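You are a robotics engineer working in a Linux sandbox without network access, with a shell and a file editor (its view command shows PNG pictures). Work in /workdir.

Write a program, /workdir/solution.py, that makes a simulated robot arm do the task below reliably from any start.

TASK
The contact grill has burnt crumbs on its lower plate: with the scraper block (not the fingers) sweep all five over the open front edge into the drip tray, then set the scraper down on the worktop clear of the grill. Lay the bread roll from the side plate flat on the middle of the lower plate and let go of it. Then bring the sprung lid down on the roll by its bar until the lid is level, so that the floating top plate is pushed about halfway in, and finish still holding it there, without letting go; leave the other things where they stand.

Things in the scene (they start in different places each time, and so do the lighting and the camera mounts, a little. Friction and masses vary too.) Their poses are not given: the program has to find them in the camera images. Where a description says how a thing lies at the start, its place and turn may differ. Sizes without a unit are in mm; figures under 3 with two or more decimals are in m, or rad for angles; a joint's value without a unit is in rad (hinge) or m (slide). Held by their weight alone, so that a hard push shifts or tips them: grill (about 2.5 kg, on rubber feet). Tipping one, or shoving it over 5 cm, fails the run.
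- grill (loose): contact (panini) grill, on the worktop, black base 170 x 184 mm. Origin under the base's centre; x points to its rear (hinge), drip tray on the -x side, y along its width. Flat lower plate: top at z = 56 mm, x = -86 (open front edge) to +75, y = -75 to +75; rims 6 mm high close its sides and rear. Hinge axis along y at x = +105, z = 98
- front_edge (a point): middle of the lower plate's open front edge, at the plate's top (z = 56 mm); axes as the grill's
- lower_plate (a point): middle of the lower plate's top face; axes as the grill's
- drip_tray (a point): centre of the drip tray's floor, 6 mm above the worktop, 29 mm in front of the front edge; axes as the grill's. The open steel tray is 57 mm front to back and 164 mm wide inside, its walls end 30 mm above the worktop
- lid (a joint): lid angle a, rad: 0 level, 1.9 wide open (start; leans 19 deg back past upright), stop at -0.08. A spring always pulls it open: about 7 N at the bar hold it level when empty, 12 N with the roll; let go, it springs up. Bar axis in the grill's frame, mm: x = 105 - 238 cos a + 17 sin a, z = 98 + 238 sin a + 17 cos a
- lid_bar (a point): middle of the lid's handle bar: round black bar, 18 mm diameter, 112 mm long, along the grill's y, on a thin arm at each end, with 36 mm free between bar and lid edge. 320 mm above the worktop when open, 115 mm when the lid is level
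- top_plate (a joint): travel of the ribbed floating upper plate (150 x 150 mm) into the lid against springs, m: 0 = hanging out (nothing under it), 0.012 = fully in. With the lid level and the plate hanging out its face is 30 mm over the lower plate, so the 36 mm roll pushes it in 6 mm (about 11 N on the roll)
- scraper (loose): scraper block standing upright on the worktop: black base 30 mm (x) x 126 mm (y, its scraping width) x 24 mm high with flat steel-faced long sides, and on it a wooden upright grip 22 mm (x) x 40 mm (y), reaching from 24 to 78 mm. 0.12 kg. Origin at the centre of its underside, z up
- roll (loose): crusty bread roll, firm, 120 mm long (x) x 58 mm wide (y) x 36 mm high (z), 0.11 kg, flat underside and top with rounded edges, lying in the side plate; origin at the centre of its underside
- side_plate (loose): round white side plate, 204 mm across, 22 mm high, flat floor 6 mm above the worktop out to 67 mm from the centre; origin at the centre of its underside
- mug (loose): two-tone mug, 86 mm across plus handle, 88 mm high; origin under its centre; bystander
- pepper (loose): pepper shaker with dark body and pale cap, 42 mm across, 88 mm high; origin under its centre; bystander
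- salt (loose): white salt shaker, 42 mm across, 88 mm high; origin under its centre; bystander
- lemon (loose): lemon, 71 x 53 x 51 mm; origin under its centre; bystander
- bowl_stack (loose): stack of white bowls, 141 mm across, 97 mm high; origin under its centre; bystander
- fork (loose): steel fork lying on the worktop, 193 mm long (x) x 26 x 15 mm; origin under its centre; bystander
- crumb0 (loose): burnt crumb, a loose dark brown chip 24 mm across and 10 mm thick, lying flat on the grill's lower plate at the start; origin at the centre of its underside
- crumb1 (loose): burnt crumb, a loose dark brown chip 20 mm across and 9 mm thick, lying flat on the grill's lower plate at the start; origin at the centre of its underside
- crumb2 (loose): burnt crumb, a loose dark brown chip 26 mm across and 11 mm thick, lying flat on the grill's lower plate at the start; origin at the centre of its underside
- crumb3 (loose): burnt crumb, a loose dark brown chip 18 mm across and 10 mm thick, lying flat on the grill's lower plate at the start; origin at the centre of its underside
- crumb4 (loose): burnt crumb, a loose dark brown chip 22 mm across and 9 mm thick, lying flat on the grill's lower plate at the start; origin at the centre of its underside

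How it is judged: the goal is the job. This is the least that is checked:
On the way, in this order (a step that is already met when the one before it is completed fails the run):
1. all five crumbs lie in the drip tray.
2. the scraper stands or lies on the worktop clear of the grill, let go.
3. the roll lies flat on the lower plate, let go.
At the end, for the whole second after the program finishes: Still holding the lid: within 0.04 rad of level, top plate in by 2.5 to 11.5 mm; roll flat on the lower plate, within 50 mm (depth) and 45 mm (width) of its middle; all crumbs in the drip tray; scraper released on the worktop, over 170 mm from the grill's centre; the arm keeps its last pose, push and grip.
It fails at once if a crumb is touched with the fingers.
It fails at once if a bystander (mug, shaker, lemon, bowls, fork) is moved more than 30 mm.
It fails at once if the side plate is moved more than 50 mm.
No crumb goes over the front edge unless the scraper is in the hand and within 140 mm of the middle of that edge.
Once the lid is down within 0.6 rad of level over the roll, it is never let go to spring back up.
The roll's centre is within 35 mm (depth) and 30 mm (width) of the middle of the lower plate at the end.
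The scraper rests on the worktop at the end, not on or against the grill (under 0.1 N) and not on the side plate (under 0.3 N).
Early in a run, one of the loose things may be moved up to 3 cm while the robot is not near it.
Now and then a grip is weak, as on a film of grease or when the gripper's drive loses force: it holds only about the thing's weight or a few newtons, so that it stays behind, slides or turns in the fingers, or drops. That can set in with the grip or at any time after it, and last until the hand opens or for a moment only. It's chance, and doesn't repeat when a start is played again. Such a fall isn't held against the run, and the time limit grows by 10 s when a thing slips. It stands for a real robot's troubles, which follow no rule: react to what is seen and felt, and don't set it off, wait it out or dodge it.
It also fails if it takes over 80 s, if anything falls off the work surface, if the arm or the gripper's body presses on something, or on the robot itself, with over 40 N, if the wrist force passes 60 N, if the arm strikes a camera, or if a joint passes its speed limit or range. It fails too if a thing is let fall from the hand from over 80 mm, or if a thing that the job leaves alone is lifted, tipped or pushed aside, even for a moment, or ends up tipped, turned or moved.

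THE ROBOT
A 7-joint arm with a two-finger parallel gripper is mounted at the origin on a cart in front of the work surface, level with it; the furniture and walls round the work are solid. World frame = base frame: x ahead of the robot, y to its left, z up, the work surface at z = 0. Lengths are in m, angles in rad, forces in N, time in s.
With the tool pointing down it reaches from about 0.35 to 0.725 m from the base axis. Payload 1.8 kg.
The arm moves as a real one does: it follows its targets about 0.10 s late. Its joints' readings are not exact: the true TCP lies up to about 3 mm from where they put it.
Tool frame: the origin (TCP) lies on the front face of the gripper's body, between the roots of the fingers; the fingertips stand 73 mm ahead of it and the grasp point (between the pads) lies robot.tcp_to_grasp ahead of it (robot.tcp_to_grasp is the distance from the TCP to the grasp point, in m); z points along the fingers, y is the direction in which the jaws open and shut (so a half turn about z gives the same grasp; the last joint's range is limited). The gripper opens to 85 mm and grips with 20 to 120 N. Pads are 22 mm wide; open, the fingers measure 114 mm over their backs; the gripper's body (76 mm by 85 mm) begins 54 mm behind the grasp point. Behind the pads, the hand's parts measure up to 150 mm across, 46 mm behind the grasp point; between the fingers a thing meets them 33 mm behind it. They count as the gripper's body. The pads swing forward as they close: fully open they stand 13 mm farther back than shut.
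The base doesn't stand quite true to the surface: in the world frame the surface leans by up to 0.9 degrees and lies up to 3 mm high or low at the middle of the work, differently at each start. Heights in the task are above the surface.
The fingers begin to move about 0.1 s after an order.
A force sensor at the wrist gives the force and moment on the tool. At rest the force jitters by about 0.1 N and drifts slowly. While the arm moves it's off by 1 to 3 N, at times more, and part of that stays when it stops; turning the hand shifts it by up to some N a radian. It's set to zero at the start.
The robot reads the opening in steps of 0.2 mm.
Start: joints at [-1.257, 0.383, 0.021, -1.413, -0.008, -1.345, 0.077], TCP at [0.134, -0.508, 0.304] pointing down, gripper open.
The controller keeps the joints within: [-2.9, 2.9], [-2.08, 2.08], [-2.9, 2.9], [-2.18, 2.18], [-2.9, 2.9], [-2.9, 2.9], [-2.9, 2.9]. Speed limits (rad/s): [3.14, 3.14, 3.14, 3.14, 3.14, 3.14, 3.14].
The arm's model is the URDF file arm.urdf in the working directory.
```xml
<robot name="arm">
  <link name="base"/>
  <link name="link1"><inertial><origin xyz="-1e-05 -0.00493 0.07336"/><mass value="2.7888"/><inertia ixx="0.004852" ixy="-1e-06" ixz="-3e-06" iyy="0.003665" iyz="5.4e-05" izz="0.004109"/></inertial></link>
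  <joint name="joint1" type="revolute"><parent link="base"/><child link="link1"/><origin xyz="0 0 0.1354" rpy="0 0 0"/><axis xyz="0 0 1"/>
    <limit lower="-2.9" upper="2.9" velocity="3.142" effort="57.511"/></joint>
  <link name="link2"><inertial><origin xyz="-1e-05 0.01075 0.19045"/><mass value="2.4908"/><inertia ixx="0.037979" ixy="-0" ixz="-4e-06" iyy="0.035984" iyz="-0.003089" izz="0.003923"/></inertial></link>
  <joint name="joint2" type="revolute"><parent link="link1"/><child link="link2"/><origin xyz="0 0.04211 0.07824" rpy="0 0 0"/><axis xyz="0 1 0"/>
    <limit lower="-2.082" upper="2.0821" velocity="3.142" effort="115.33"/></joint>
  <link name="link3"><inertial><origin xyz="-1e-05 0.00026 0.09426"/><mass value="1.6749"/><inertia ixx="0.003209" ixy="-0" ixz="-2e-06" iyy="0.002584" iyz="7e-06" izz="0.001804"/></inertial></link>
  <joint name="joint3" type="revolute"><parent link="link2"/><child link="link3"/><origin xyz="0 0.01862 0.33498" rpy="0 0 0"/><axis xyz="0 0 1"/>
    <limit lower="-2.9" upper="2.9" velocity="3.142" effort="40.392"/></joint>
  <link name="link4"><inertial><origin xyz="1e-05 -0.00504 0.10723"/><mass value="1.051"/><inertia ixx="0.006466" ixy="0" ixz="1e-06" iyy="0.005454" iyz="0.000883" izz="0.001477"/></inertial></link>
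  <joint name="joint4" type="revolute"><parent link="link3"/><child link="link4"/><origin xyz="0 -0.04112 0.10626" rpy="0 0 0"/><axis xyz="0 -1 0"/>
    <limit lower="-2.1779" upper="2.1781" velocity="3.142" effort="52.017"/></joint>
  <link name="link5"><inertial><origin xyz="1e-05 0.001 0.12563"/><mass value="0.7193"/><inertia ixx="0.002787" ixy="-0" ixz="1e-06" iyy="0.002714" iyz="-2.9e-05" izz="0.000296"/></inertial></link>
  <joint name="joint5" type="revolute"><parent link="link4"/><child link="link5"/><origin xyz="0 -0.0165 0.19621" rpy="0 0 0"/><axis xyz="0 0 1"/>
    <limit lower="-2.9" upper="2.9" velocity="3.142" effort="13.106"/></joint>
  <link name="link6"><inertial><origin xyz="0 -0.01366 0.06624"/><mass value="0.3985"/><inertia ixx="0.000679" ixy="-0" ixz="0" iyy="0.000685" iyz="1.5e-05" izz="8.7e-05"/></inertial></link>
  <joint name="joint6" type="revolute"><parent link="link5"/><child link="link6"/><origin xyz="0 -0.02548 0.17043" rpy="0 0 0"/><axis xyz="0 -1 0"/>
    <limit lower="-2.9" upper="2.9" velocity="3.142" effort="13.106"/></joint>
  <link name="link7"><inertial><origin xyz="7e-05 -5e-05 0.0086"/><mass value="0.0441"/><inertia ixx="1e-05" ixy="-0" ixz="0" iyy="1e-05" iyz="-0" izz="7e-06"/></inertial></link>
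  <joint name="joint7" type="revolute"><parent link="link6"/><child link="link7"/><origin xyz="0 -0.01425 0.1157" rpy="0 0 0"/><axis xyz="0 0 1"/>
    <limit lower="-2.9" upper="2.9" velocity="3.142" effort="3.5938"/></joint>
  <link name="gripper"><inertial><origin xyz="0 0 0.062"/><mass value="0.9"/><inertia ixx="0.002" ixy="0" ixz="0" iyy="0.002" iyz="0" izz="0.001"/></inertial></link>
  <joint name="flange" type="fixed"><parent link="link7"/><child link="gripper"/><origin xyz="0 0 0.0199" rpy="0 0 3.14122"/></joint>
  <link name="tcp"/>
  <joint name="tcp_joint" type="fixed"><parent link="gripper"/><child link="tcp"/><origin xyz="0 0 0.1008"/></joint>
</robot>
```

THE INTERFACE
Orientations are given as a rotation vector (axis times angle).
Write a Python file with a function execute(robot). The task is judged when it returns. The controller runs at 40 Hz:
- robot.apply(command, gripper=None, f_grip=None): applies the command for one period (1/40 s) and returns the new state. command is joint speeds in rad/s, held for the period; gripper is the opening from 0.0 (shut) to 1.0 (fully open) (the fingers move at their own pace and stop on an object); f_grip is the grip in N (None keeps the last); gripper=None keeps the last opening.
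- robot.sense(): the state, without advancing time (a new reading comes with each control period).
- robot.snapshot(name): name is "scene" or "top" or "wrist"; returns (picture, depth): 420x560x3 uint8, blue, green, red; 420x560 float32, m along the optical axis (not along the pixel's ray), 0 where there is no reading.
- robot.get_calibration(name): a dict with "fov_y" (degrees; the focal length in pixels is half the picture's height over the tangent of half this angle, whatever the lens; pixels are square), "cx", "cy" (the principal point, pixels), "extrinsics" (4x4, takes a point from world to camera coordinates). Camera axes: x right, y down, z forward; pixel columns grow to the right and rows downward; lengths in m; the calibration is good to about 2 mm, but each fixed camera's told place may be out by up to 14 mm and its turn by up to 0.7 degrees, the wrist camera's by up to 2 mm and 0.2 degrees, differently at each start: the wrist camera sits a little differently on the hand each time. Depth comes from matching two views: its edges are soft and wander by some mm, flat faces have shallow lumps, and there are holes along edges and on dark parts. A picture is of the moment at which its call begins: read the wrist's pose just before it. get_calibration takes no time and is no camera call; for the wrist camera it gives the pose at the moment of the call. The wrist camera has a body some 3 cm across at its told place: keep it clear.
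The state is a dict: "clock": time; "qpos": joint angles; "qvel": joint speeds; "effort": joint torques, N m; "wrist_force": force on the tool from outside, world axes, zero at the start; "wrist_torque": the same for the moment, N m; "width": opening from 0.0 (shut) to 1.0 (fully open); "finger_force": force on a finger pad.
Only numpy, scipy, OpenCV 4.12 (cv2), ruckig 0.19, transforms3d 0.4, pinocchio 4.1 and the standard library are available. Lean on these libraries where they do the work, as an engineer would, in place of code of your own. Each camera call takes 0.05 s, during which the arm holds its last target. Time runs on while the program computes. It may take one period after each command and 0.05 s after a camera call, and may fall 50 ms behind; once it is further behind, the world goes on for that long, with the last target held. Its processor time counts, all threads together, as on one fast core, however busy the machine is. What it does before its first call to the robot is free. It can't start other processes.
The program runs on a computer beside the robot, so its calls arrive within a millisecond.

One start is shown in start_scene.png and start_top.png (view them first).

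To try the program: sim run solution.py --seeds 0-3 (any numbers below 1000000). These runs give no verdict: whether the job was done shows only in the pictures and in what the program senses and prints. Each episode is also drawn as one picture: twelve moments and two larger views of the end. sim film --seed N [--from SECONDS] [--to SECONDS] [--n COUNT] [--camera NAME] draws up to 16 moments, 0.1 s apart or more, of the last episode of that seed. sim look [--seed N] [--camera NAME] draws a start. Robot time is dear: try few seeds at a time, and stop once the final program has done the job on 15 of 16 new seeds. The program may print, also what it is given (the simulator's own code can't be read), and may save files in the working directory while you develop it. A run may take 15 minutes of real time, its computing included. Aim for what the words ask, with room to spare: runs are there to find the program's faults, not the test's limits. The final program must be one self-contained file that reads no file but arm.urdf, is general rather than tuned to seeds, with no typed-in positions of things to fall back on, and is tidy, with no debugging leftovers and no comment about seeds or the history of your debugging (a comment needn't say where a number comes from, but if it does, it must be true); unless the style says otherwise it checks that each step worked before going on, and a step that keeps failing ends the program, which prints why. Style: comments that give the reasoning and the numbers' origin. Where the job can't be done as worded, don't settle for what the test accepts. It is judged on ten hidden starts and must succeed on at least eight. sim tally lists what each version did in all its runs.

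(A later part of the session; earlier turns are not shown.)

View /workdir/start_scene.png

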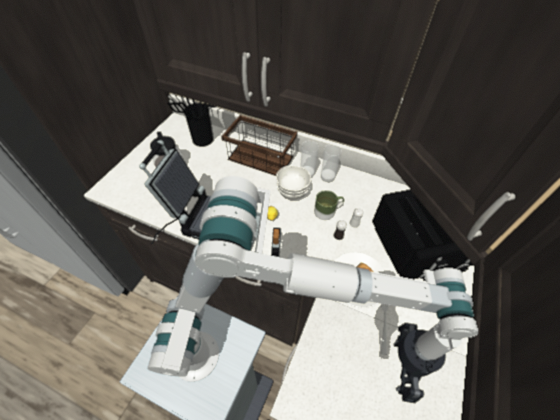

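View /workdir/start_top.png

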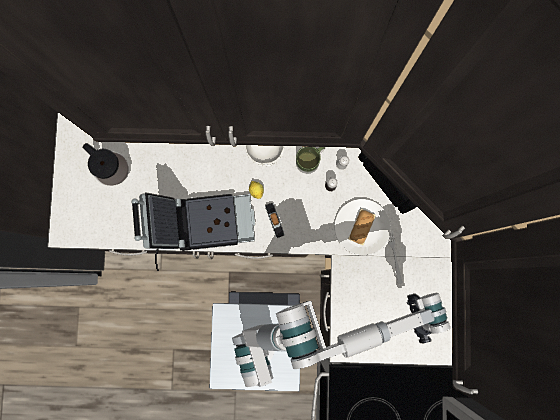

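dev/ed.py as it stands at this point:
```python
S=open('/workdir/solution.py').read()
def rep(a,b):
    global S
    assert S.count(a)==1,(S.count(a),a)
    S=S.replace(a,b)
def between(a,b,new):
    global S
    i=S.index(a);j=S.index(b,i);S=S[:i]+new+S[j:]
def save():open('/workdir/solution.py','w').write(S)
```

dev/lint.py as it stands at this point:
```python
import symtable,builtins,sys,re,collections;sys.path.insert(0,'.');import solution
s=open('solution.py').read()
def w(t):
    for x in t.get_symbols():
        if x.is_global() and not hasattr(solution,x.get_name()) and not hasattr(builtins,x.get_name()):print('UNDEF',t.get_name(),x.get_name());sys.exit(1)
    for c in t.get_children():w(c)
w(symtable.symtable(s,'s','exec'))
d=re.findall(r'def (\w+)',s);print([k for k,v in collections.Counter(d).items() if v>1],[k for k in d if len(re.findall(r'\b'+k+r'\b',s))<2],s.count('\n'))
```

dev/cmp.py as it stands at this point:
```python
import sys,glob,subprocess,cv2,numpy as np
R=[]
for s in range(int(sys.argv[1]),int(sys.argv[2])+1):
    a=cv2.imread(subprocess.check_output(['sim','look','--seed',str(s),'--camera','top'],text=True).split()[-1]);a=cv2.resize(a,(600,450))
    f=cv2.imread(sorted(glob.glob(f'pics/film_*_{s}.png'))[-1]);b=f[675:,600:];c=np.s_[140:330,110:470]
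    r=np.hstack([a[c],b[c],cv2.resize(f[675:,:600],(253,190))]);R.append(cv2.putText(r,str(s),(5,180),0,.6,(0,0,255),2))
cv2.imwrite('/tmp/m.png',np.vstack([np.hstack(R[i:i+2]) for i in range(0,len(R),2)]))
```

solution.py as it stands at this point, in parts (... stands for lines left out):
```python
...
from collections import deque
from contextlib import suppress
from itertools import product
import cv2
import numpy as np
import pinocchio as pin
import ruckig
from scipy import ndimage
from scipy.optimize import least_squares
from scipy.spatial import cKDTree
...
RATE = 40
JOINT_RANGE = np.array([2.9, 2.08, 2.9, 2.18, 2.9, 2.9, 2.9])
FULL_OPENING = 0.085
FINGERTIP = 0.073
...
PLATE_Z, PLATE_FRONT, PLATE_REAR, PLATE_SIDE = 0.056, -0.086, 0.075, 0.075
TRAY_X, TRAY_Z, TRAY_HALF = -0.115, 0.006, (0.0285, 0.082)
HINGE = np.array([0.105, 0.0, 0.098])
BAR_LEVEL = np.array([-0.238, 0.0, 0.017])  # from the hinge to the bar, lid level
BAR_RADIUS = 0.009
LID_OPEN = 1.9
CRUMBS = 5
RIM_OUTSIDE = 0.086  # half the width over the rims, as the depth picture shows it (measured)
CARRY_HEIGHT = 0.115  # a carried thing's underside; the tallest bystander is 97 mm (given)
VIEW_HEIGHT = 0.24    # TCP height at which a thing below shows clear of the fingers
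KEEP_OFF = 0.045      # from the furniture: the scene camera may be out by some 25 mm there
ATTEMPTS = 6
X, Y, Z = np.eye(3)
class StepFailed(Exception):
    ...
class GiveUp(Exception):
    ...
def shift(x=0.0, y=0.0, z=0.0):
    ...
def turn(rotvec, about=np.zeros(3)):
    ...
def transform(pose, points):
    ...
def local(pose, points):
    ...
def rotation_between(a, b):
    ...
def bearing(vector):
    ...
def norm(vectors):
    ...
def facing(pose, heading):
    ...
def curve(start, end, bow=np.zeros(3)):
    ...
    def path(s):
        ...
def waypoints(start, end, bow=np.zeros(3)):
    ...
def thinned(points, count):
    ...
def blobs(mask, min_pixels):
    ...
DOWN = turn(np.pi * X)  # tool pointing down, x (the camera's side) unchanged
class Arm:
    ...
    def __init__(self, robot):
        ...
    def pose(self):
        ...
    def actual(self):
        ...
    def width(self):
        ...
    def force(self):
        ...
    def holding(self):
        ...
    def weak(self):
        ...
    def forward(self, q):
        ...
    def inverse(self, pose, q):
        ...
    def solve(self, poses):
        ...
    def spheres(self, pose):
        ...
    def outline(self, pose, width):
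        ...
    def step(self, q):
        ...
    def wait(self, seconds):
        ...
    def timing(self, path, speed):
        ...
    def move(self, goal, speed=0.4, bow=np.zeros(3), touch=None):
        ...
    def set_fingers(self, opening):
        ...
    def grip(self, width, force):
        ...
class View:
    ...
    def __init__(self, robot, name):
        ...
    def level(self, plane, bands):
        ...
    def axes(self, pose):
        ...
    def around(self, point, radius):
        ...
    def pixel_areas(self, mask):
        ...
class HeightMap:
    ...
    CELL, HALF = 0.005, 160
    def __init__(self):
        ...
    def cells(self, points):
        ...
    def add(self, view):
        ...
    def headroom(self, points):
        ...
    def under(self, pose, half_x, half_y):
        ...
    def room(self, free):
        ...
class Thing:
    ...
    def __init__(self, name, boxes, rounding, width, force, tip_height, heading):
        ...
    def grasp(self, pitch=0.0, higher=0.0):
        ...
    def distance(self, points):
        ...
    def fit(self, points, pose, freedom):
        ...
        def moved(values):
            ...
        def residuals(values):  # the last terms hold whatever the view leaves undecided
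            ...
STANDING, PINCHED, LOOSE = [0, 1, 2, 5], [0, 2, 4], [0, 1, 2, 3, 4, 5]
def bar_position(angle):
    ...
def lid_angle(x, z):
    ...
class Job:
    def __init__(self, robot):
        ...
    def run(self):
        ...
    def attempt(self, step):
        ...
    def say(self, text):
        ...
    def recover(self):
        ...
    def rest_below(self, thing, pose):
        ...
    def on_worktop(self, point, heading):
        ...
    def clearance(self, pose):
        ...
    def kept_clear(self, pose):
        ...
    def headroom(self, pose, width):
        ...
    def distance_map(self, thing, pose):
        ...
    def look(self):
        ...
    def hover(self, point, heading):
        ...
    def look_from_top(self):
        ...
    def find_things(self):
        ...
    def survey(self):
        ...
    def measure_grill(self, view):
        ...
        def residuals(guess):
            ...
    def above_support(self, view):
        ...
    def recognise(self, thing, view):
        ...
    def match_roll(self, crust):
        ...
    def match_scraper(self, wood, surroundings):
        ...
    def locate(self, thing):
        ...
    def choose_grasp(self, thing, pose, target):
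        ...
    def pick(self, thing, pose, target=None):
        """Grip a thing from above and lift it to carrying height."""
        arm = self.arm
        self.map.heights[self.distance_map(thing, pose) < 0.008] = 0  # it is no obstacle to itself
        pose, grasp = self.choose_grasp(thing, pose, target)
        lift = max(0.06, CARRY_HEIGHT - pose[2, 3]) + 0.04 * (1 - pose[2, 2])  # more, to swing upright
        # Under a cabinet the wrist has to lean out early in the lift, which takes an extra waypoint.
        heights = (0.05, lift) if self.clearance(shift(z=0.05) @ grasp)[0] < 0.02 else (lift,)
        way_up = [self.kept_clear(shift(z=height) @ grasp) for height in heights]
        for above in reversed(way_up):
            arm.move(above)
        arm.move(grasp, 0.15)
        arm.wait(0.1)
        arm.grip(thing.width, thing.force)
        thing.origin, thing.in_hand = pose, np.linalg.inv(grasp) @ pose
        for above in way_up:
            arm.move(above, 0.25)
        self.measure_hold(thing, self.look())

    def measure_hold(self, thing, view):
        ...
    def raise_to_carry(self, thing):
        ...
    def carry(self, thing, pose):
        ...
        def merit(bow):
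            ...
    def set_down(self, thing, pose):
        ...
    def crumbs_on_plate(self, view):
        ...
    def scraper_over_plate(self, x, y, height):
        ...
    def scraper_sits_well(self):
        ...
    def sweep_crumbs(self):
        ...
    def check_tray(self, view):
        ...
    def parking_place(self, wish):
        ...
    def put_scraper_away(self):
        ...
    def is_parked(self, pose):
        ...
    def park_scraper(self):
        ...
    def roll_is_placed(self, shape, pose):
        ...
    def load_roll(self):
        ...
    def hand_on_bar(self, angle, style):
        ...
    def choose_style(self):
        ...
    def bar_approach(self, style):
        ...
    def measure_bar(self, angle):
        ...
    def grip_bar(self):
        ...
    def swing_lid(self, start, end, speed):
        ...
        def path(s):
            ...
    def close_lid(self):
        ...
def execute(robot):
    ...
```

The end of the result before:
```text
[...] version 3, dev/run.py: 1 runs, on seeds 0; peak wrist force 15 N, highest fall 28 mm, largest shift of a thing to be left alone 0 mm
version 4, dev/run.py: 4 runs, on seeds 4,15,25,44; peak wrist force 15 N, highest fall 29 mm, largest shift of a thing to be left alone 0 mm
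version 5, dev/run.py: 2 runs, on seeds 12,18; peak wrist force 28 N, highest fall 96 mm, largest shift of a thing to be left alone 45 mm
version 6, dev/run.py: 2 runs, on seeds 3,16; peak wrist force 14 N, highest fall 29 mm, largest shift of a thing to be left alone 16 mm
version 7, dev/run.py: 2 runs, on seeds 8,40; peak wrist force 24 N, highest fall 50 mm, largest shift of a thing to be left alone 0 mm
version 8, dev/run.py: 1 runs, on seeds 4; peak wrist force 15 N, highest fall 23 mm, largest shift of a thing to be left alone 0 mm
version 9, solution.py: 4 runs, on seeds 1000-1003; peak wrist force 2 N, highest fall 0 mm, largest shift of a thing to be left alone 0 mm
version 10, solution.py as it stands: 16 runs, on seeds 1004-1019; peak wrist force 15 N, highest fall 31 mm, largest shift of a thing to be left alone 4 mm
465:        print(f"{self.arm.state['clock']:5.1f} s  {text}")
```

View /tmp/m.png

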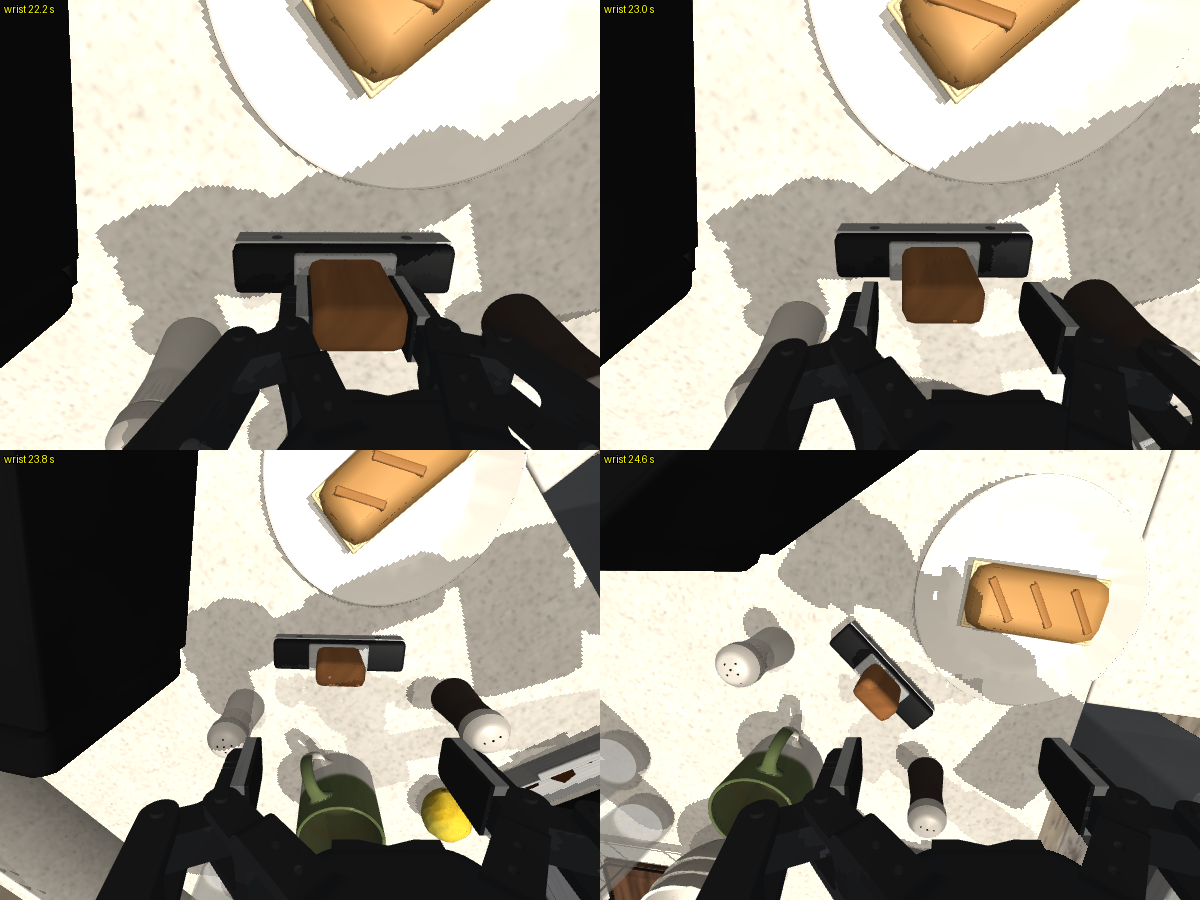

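```bash
cd /workdir; cat > dev/diff.py <<'E'
import subprocess,cv2,numpy as np
T=dict(zip(range(1004,1020),[44,33.6,33.3,32.1,40.9,33.5,45.9,32.9,34.4,33.2,33.3,33.8,34.4,33.8,39.8,38.2]));T[3]=62.3;T[16]=73.9
R=[]
for s,t in T.items():
    f=cv2.imread(subprocess.check_output(f'sim film --seed {s} --from 0 --to {t+2.5} --n 2 --camera top'.split(),text=True).split()[-1])
    w=f.shape[1]//2;a,b=f[:,:w],f[:,w:];d=np.clip(cv2.absdiff(a,b).max(2).astype(int)*3,0,255).astype('uint8')
    o=(a//3);o[...,2]=np.maximum(o[...,2],d);o=cv2.resize(o[135:330,210:460],None,fx=1.6,fy=1.6)
    R.append(cv2.putText(o,str(s),(5,300),0,.7,(0,255,0),2))
R+=[R[0]*0]*2
cv2.imwrite('/tmp/m.png',np.vstack([np.hstack(R[i:i+5]) for i in range(0,20,5)]))
E
python3 dev/diff.py
```

View /tmp/m.png

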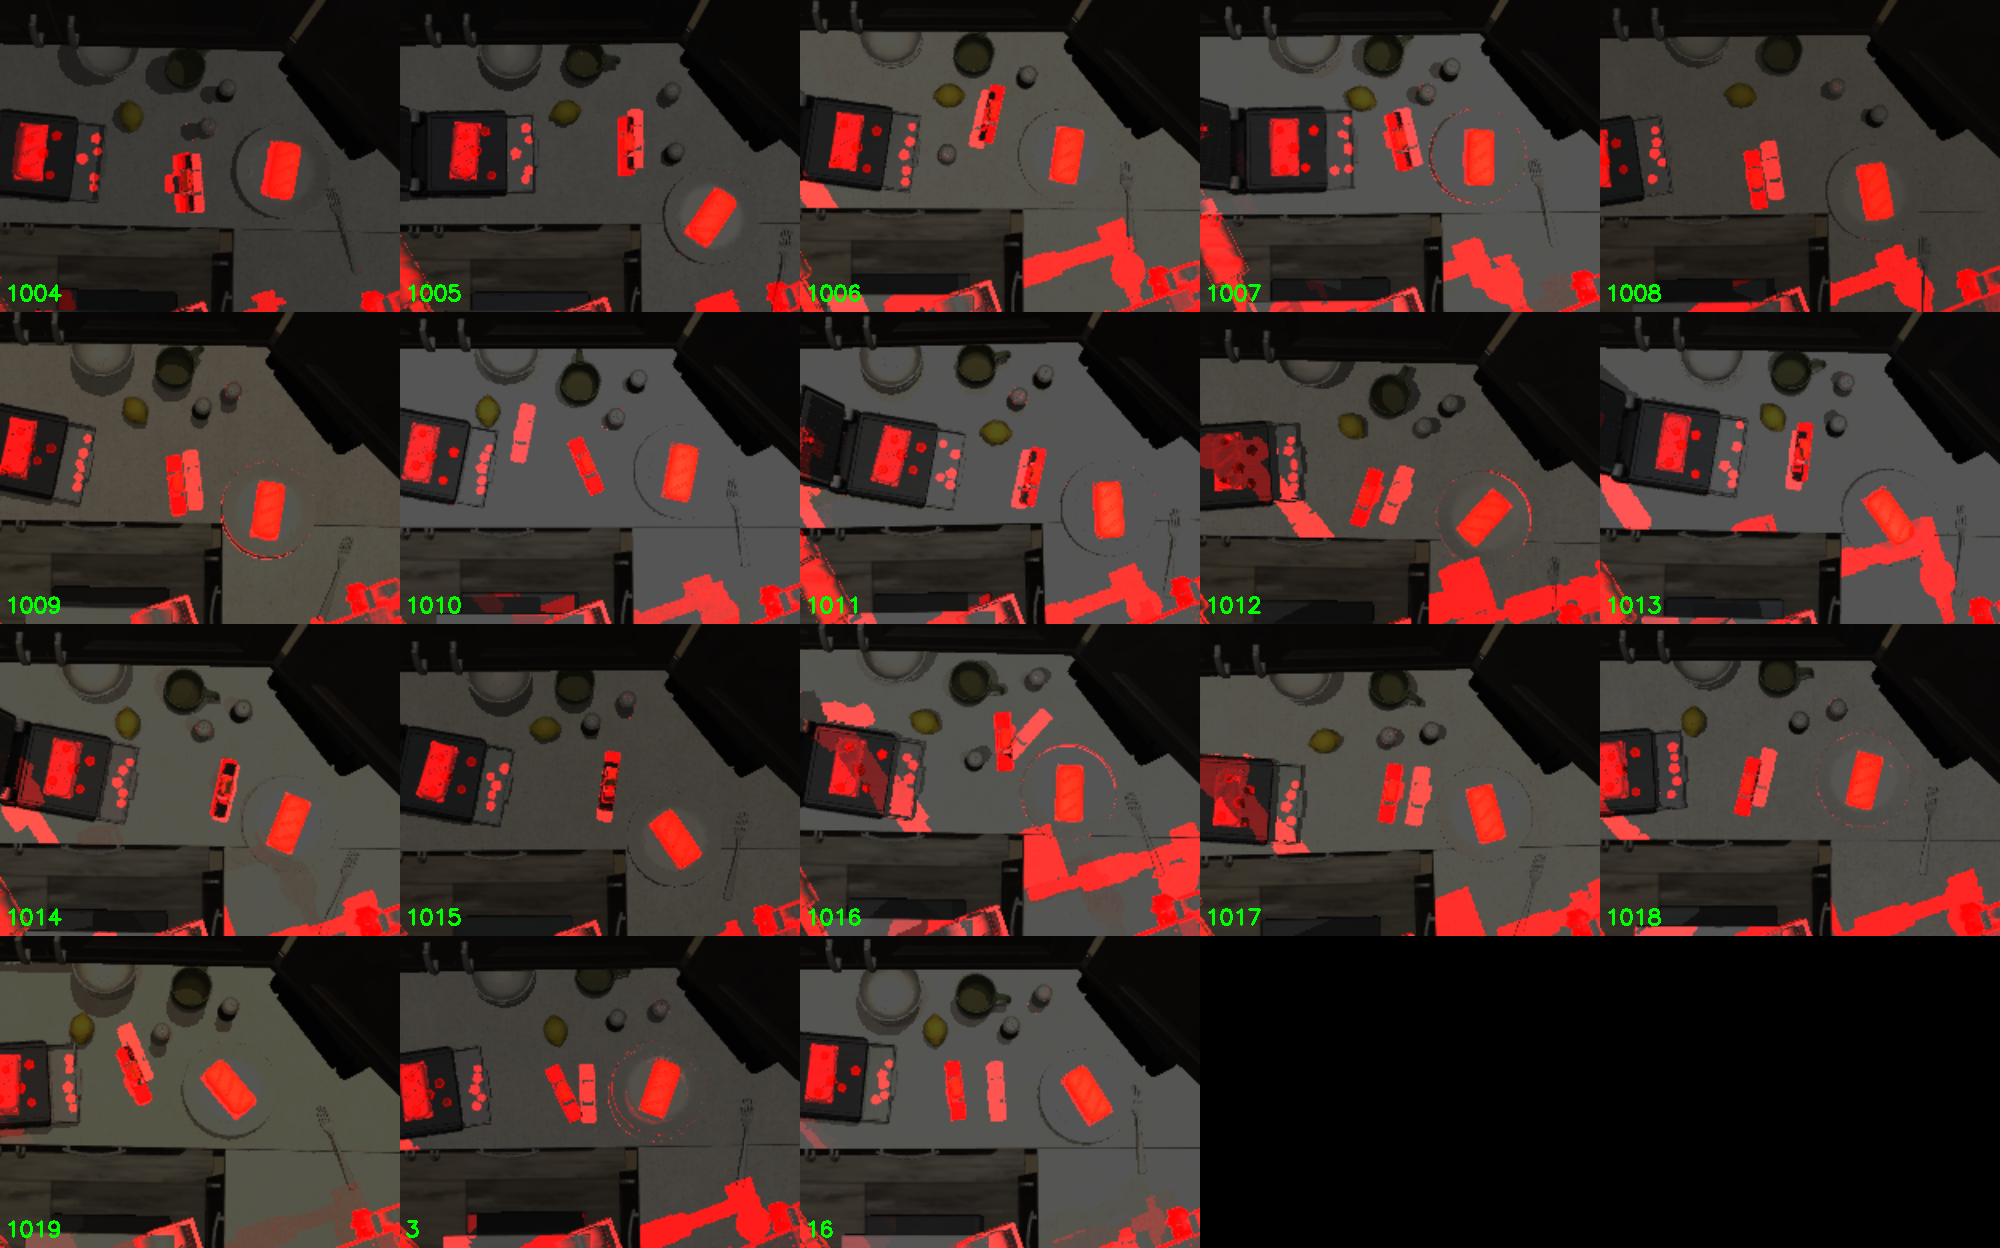

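```bash
cd /workdir; cp $(sim film --seed 1016 --from 27.6 --to 28.7 --n 12 --camera wrist|cut -d' ' -f2) /tmp/a.png; cp $(sim film --seed 1007 --from 25.7 --to 26.8 --n 12 --camera wrist|cut -d' ' -f2) /tmp/b.png; cp $(sim film --seed 3 --from 10 --to 19 --n 16 --camera scene|cut -d' ' -f2) /tmp/c.png; python3 -c "
import cv2,numpy as np
cv2.imwrite('/tmp/m.png',cv2.resize(np.vstack([cv2.imread('/tmp/a.png'),cv2.imread('/tmp/b.png')]),None,fx=1.4,fy=1.4))
c=cv2.imread('/tmp/c.png');cv2.imwrite('/tmp/m2.png',cv2.resize(np.vstack([np.hstack([c[i*225+80:i*225+180,j*300+120:j*300+240] for j in range(4)]) for i in range(4)]),None,fx=3.5,fy=3.5,interpolation=cv2.INTER_CUBIC))"
```

View /tmp/m.png

View /tmp/m2.png

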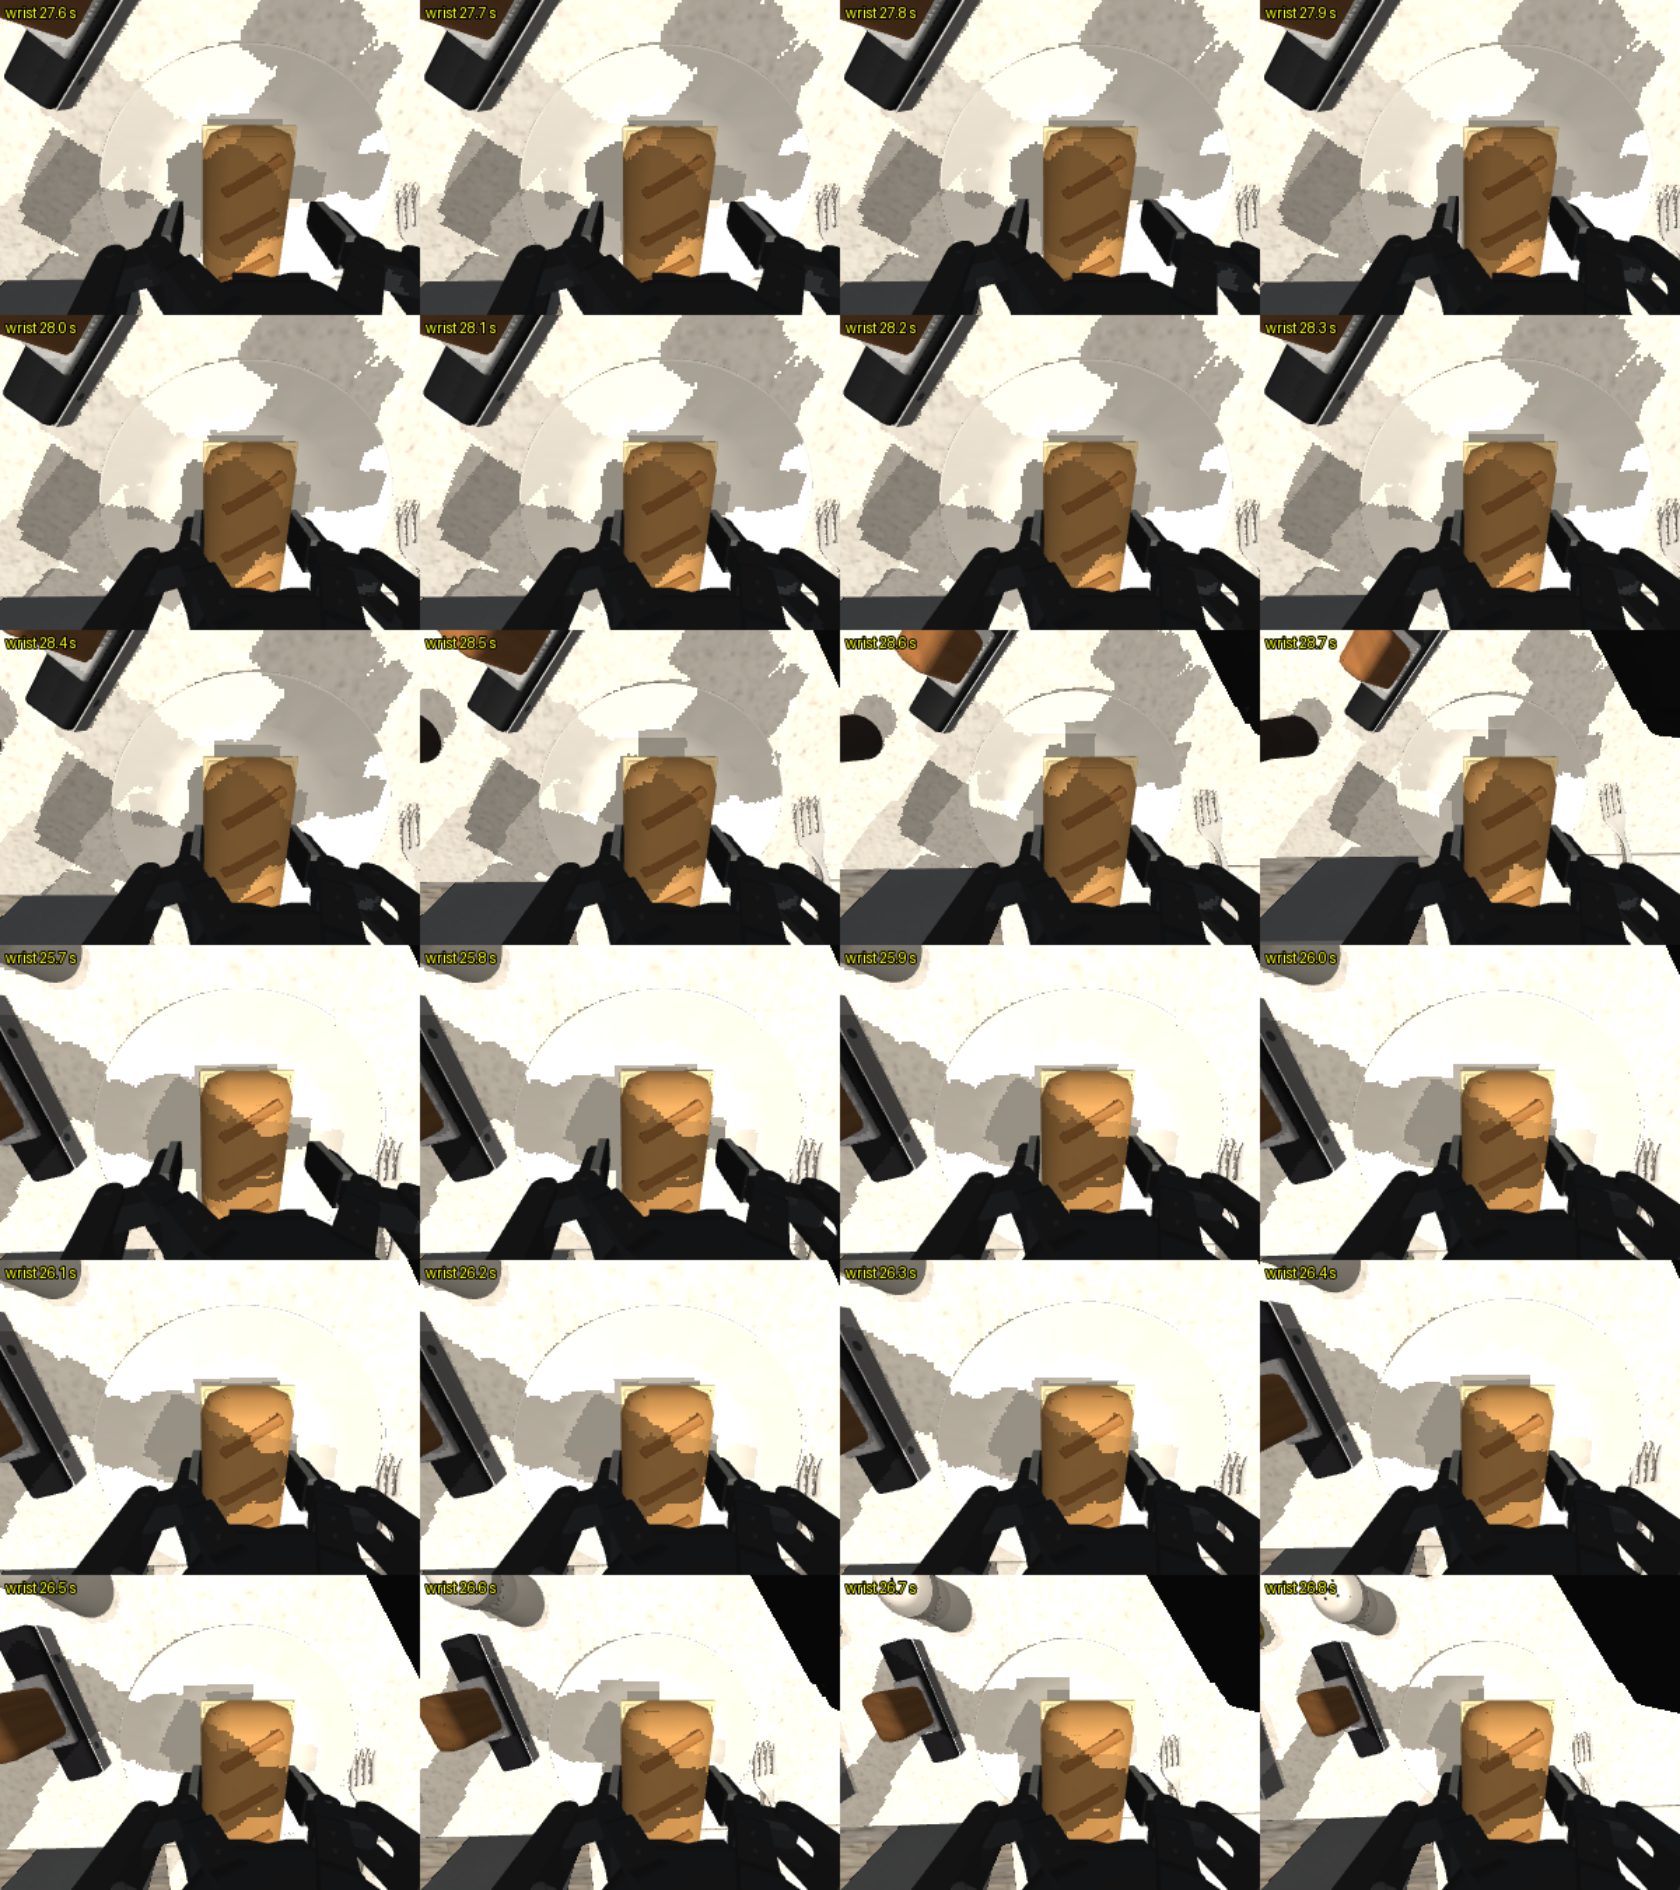

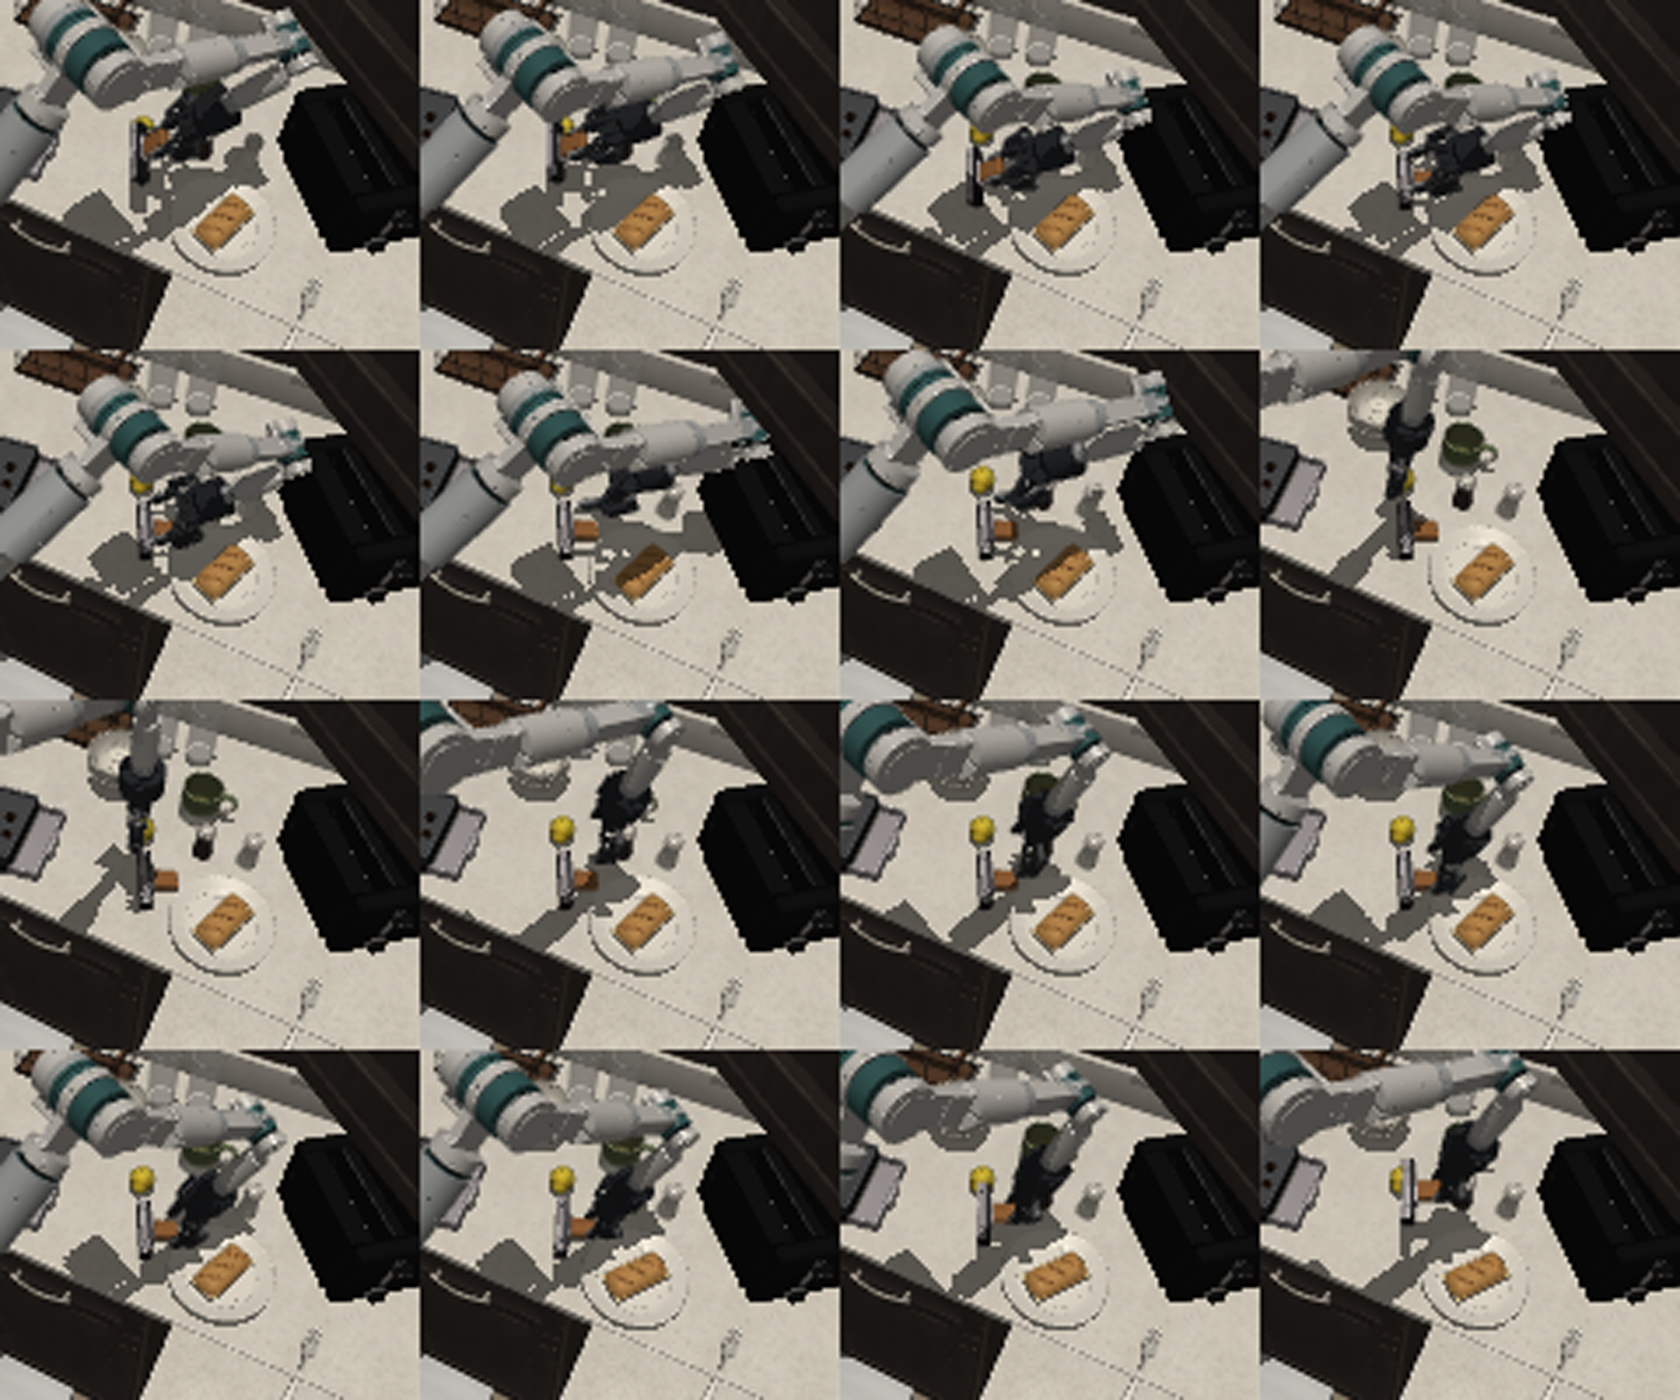

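```bash
cd /workdir; cat > /tmp/d.py <<'E'
import subprocess,cv2,numpy as np
R=[]
for s,cam,a,b in [(1016,'top',0,16),(1016,'wrist',27.8,28.0),(1016,'wrist',28.0,28.2),(1016,'scene',27.3,28.0),(1016,'scene',28.0,28.2),(1016,'scene',28.2,28.5),(1007,'top',0,15),(1007,'wrist',25.7,26.0),(1007,'wrist',26.0,26.2),(1007,'scene',25.2,26.0),(1007,'scene',26.0,26.2),(1007,'scene',26.2,26.5)]:
    f=cv2.imread(subprocess.check_output(f'sim film --seed {s} --from {a} --to {b} --n 2 --camera {cam}'.split(),text=True).split()[-1])
    w=f.shape[1]//2;A,B=f[:,:w],f[:,w:];d=np.clip(cv2.absdiff(A,B).max(2).astype(int)*5,0,255).astype('uint8')
    o=A//3;o[...,2]=np.maximum(o[...,2],d)
    o={'top':o[135:330,210:470],'scene':o[210:360,300:500],'wrist':o}[cam]
    R.append(cv2.putText(cv2.resize(o,(500,375)),f'{s} {a}-{b}',(5,360),0,.7,(0,255,0),2))
cv2.imwrite('/tmp/m.png',np.vstack([np.hstack(R[i:i+3]) for i in range(0,12,3)]))
E
python3 /tmp/d.py
```

View /tmp/m.png

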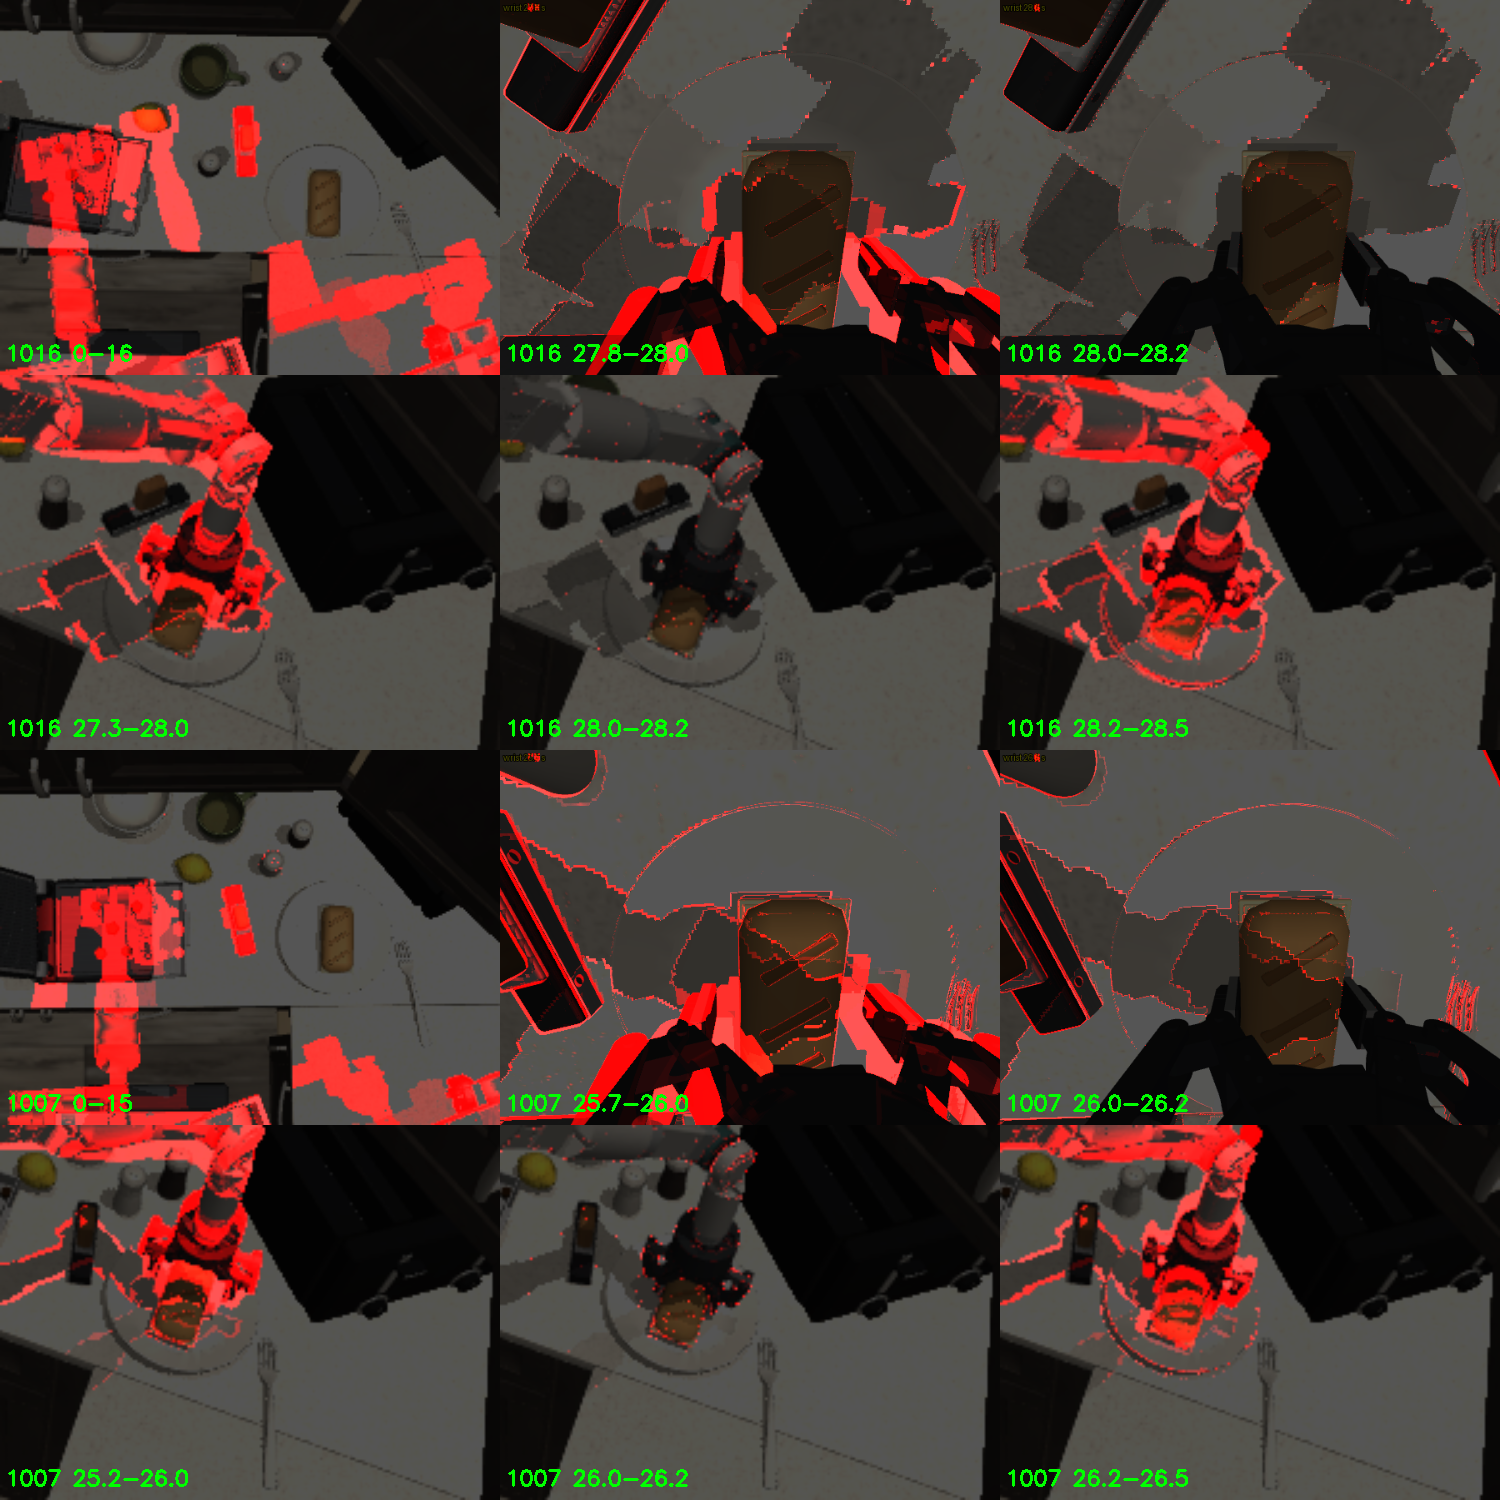

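```bash
cd /workdir; cat > /tmp/e.py <<'E'
import sys;sys.path.insert(0,'dev')
from ed import *
rep('''        for above in way_up:
''','''        # The closed pads press the thing down with 4 to 8 N (measured). Ease that off first, or
        # the hand's sway in a brisk start drags the side plate along.
        arm.move(shift(z=0.005) @ grasp, 0.012)
        for above in way_up:
''')
save()
E
python3 /tmp/e.py; python3 dev/lint.py && sim run solution.py --seeds 1007,1009,1016 | grep -v -e 'survey: done' -e 'crumbs: done' -e 'scraper: done' -e 'roll: done' -e drawn; sim tally | tail -1
```

```text
['path', '__init__', 'headroom', 'residuals'] ['execute'] 1123
seed 1007: ran (42.33 s, 0.06 s of it while the program computed)
  peaks (forces smoothed over 0.04 s; joint_speed as a share of its limit): {'wrist_N': 13.86, 'joint_speed': 0.54}
  printed:
     16.0 s  crumbs seen: 5 in the tray, 0 beside it
     22.6 s  the scraper rests 257 mm from the grill's centre
     33.0 s  the roll lies 3 mm from the plate's middle
     41.0 s  lid -0.002 rad from level, held down with 13 N
     41.0 s  close lid: done
seed 1009: ran (44.4 s)
  peaks (forces smoothed over 0.04 s; joint_speed as a share of its limit): {'wrist_N': 13.02, 'joint_speed': 0.54}
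  printed:
     16.6 s  crumbs seen: 5 in the tray, 0 beside it
     23.5 s  the scraper rests 370 mm from the grill's centre
     34.5 s  the roll lies 4 mm from the plate's middle
     42.4 s  lid +0.010 rad from level, held down with 12 N
     43.0 s  lid -0.000 rad from level, held down with 12 N
     43.0 s  close lid: done
seed 1016: ran (44.1 s)
  peaks (forces smoothed over 0.04 s; joint_speed as a share of its limit): {'wrist_N': 14.07, 'joint_speed': 0.54}
  printed:
     16.5 s  crumbs seen: 5 in the tray, 0 beside it
     23.9 s  the scraper rests 376 mm from the grill's centre
     34.8 s  the roll lies 3 mm from the plate's middle
     42.8 s  lid +0.004 rad from level, held down with 13 N
     42.8 s  close lid: done
3 run
version 11, solution.py as it stands: 3 runs, on seeds 1007,1009,1016; peak wrist force 14 N, highest fall 28 mm, largest shift of a thing to be left alone 2 mm
```

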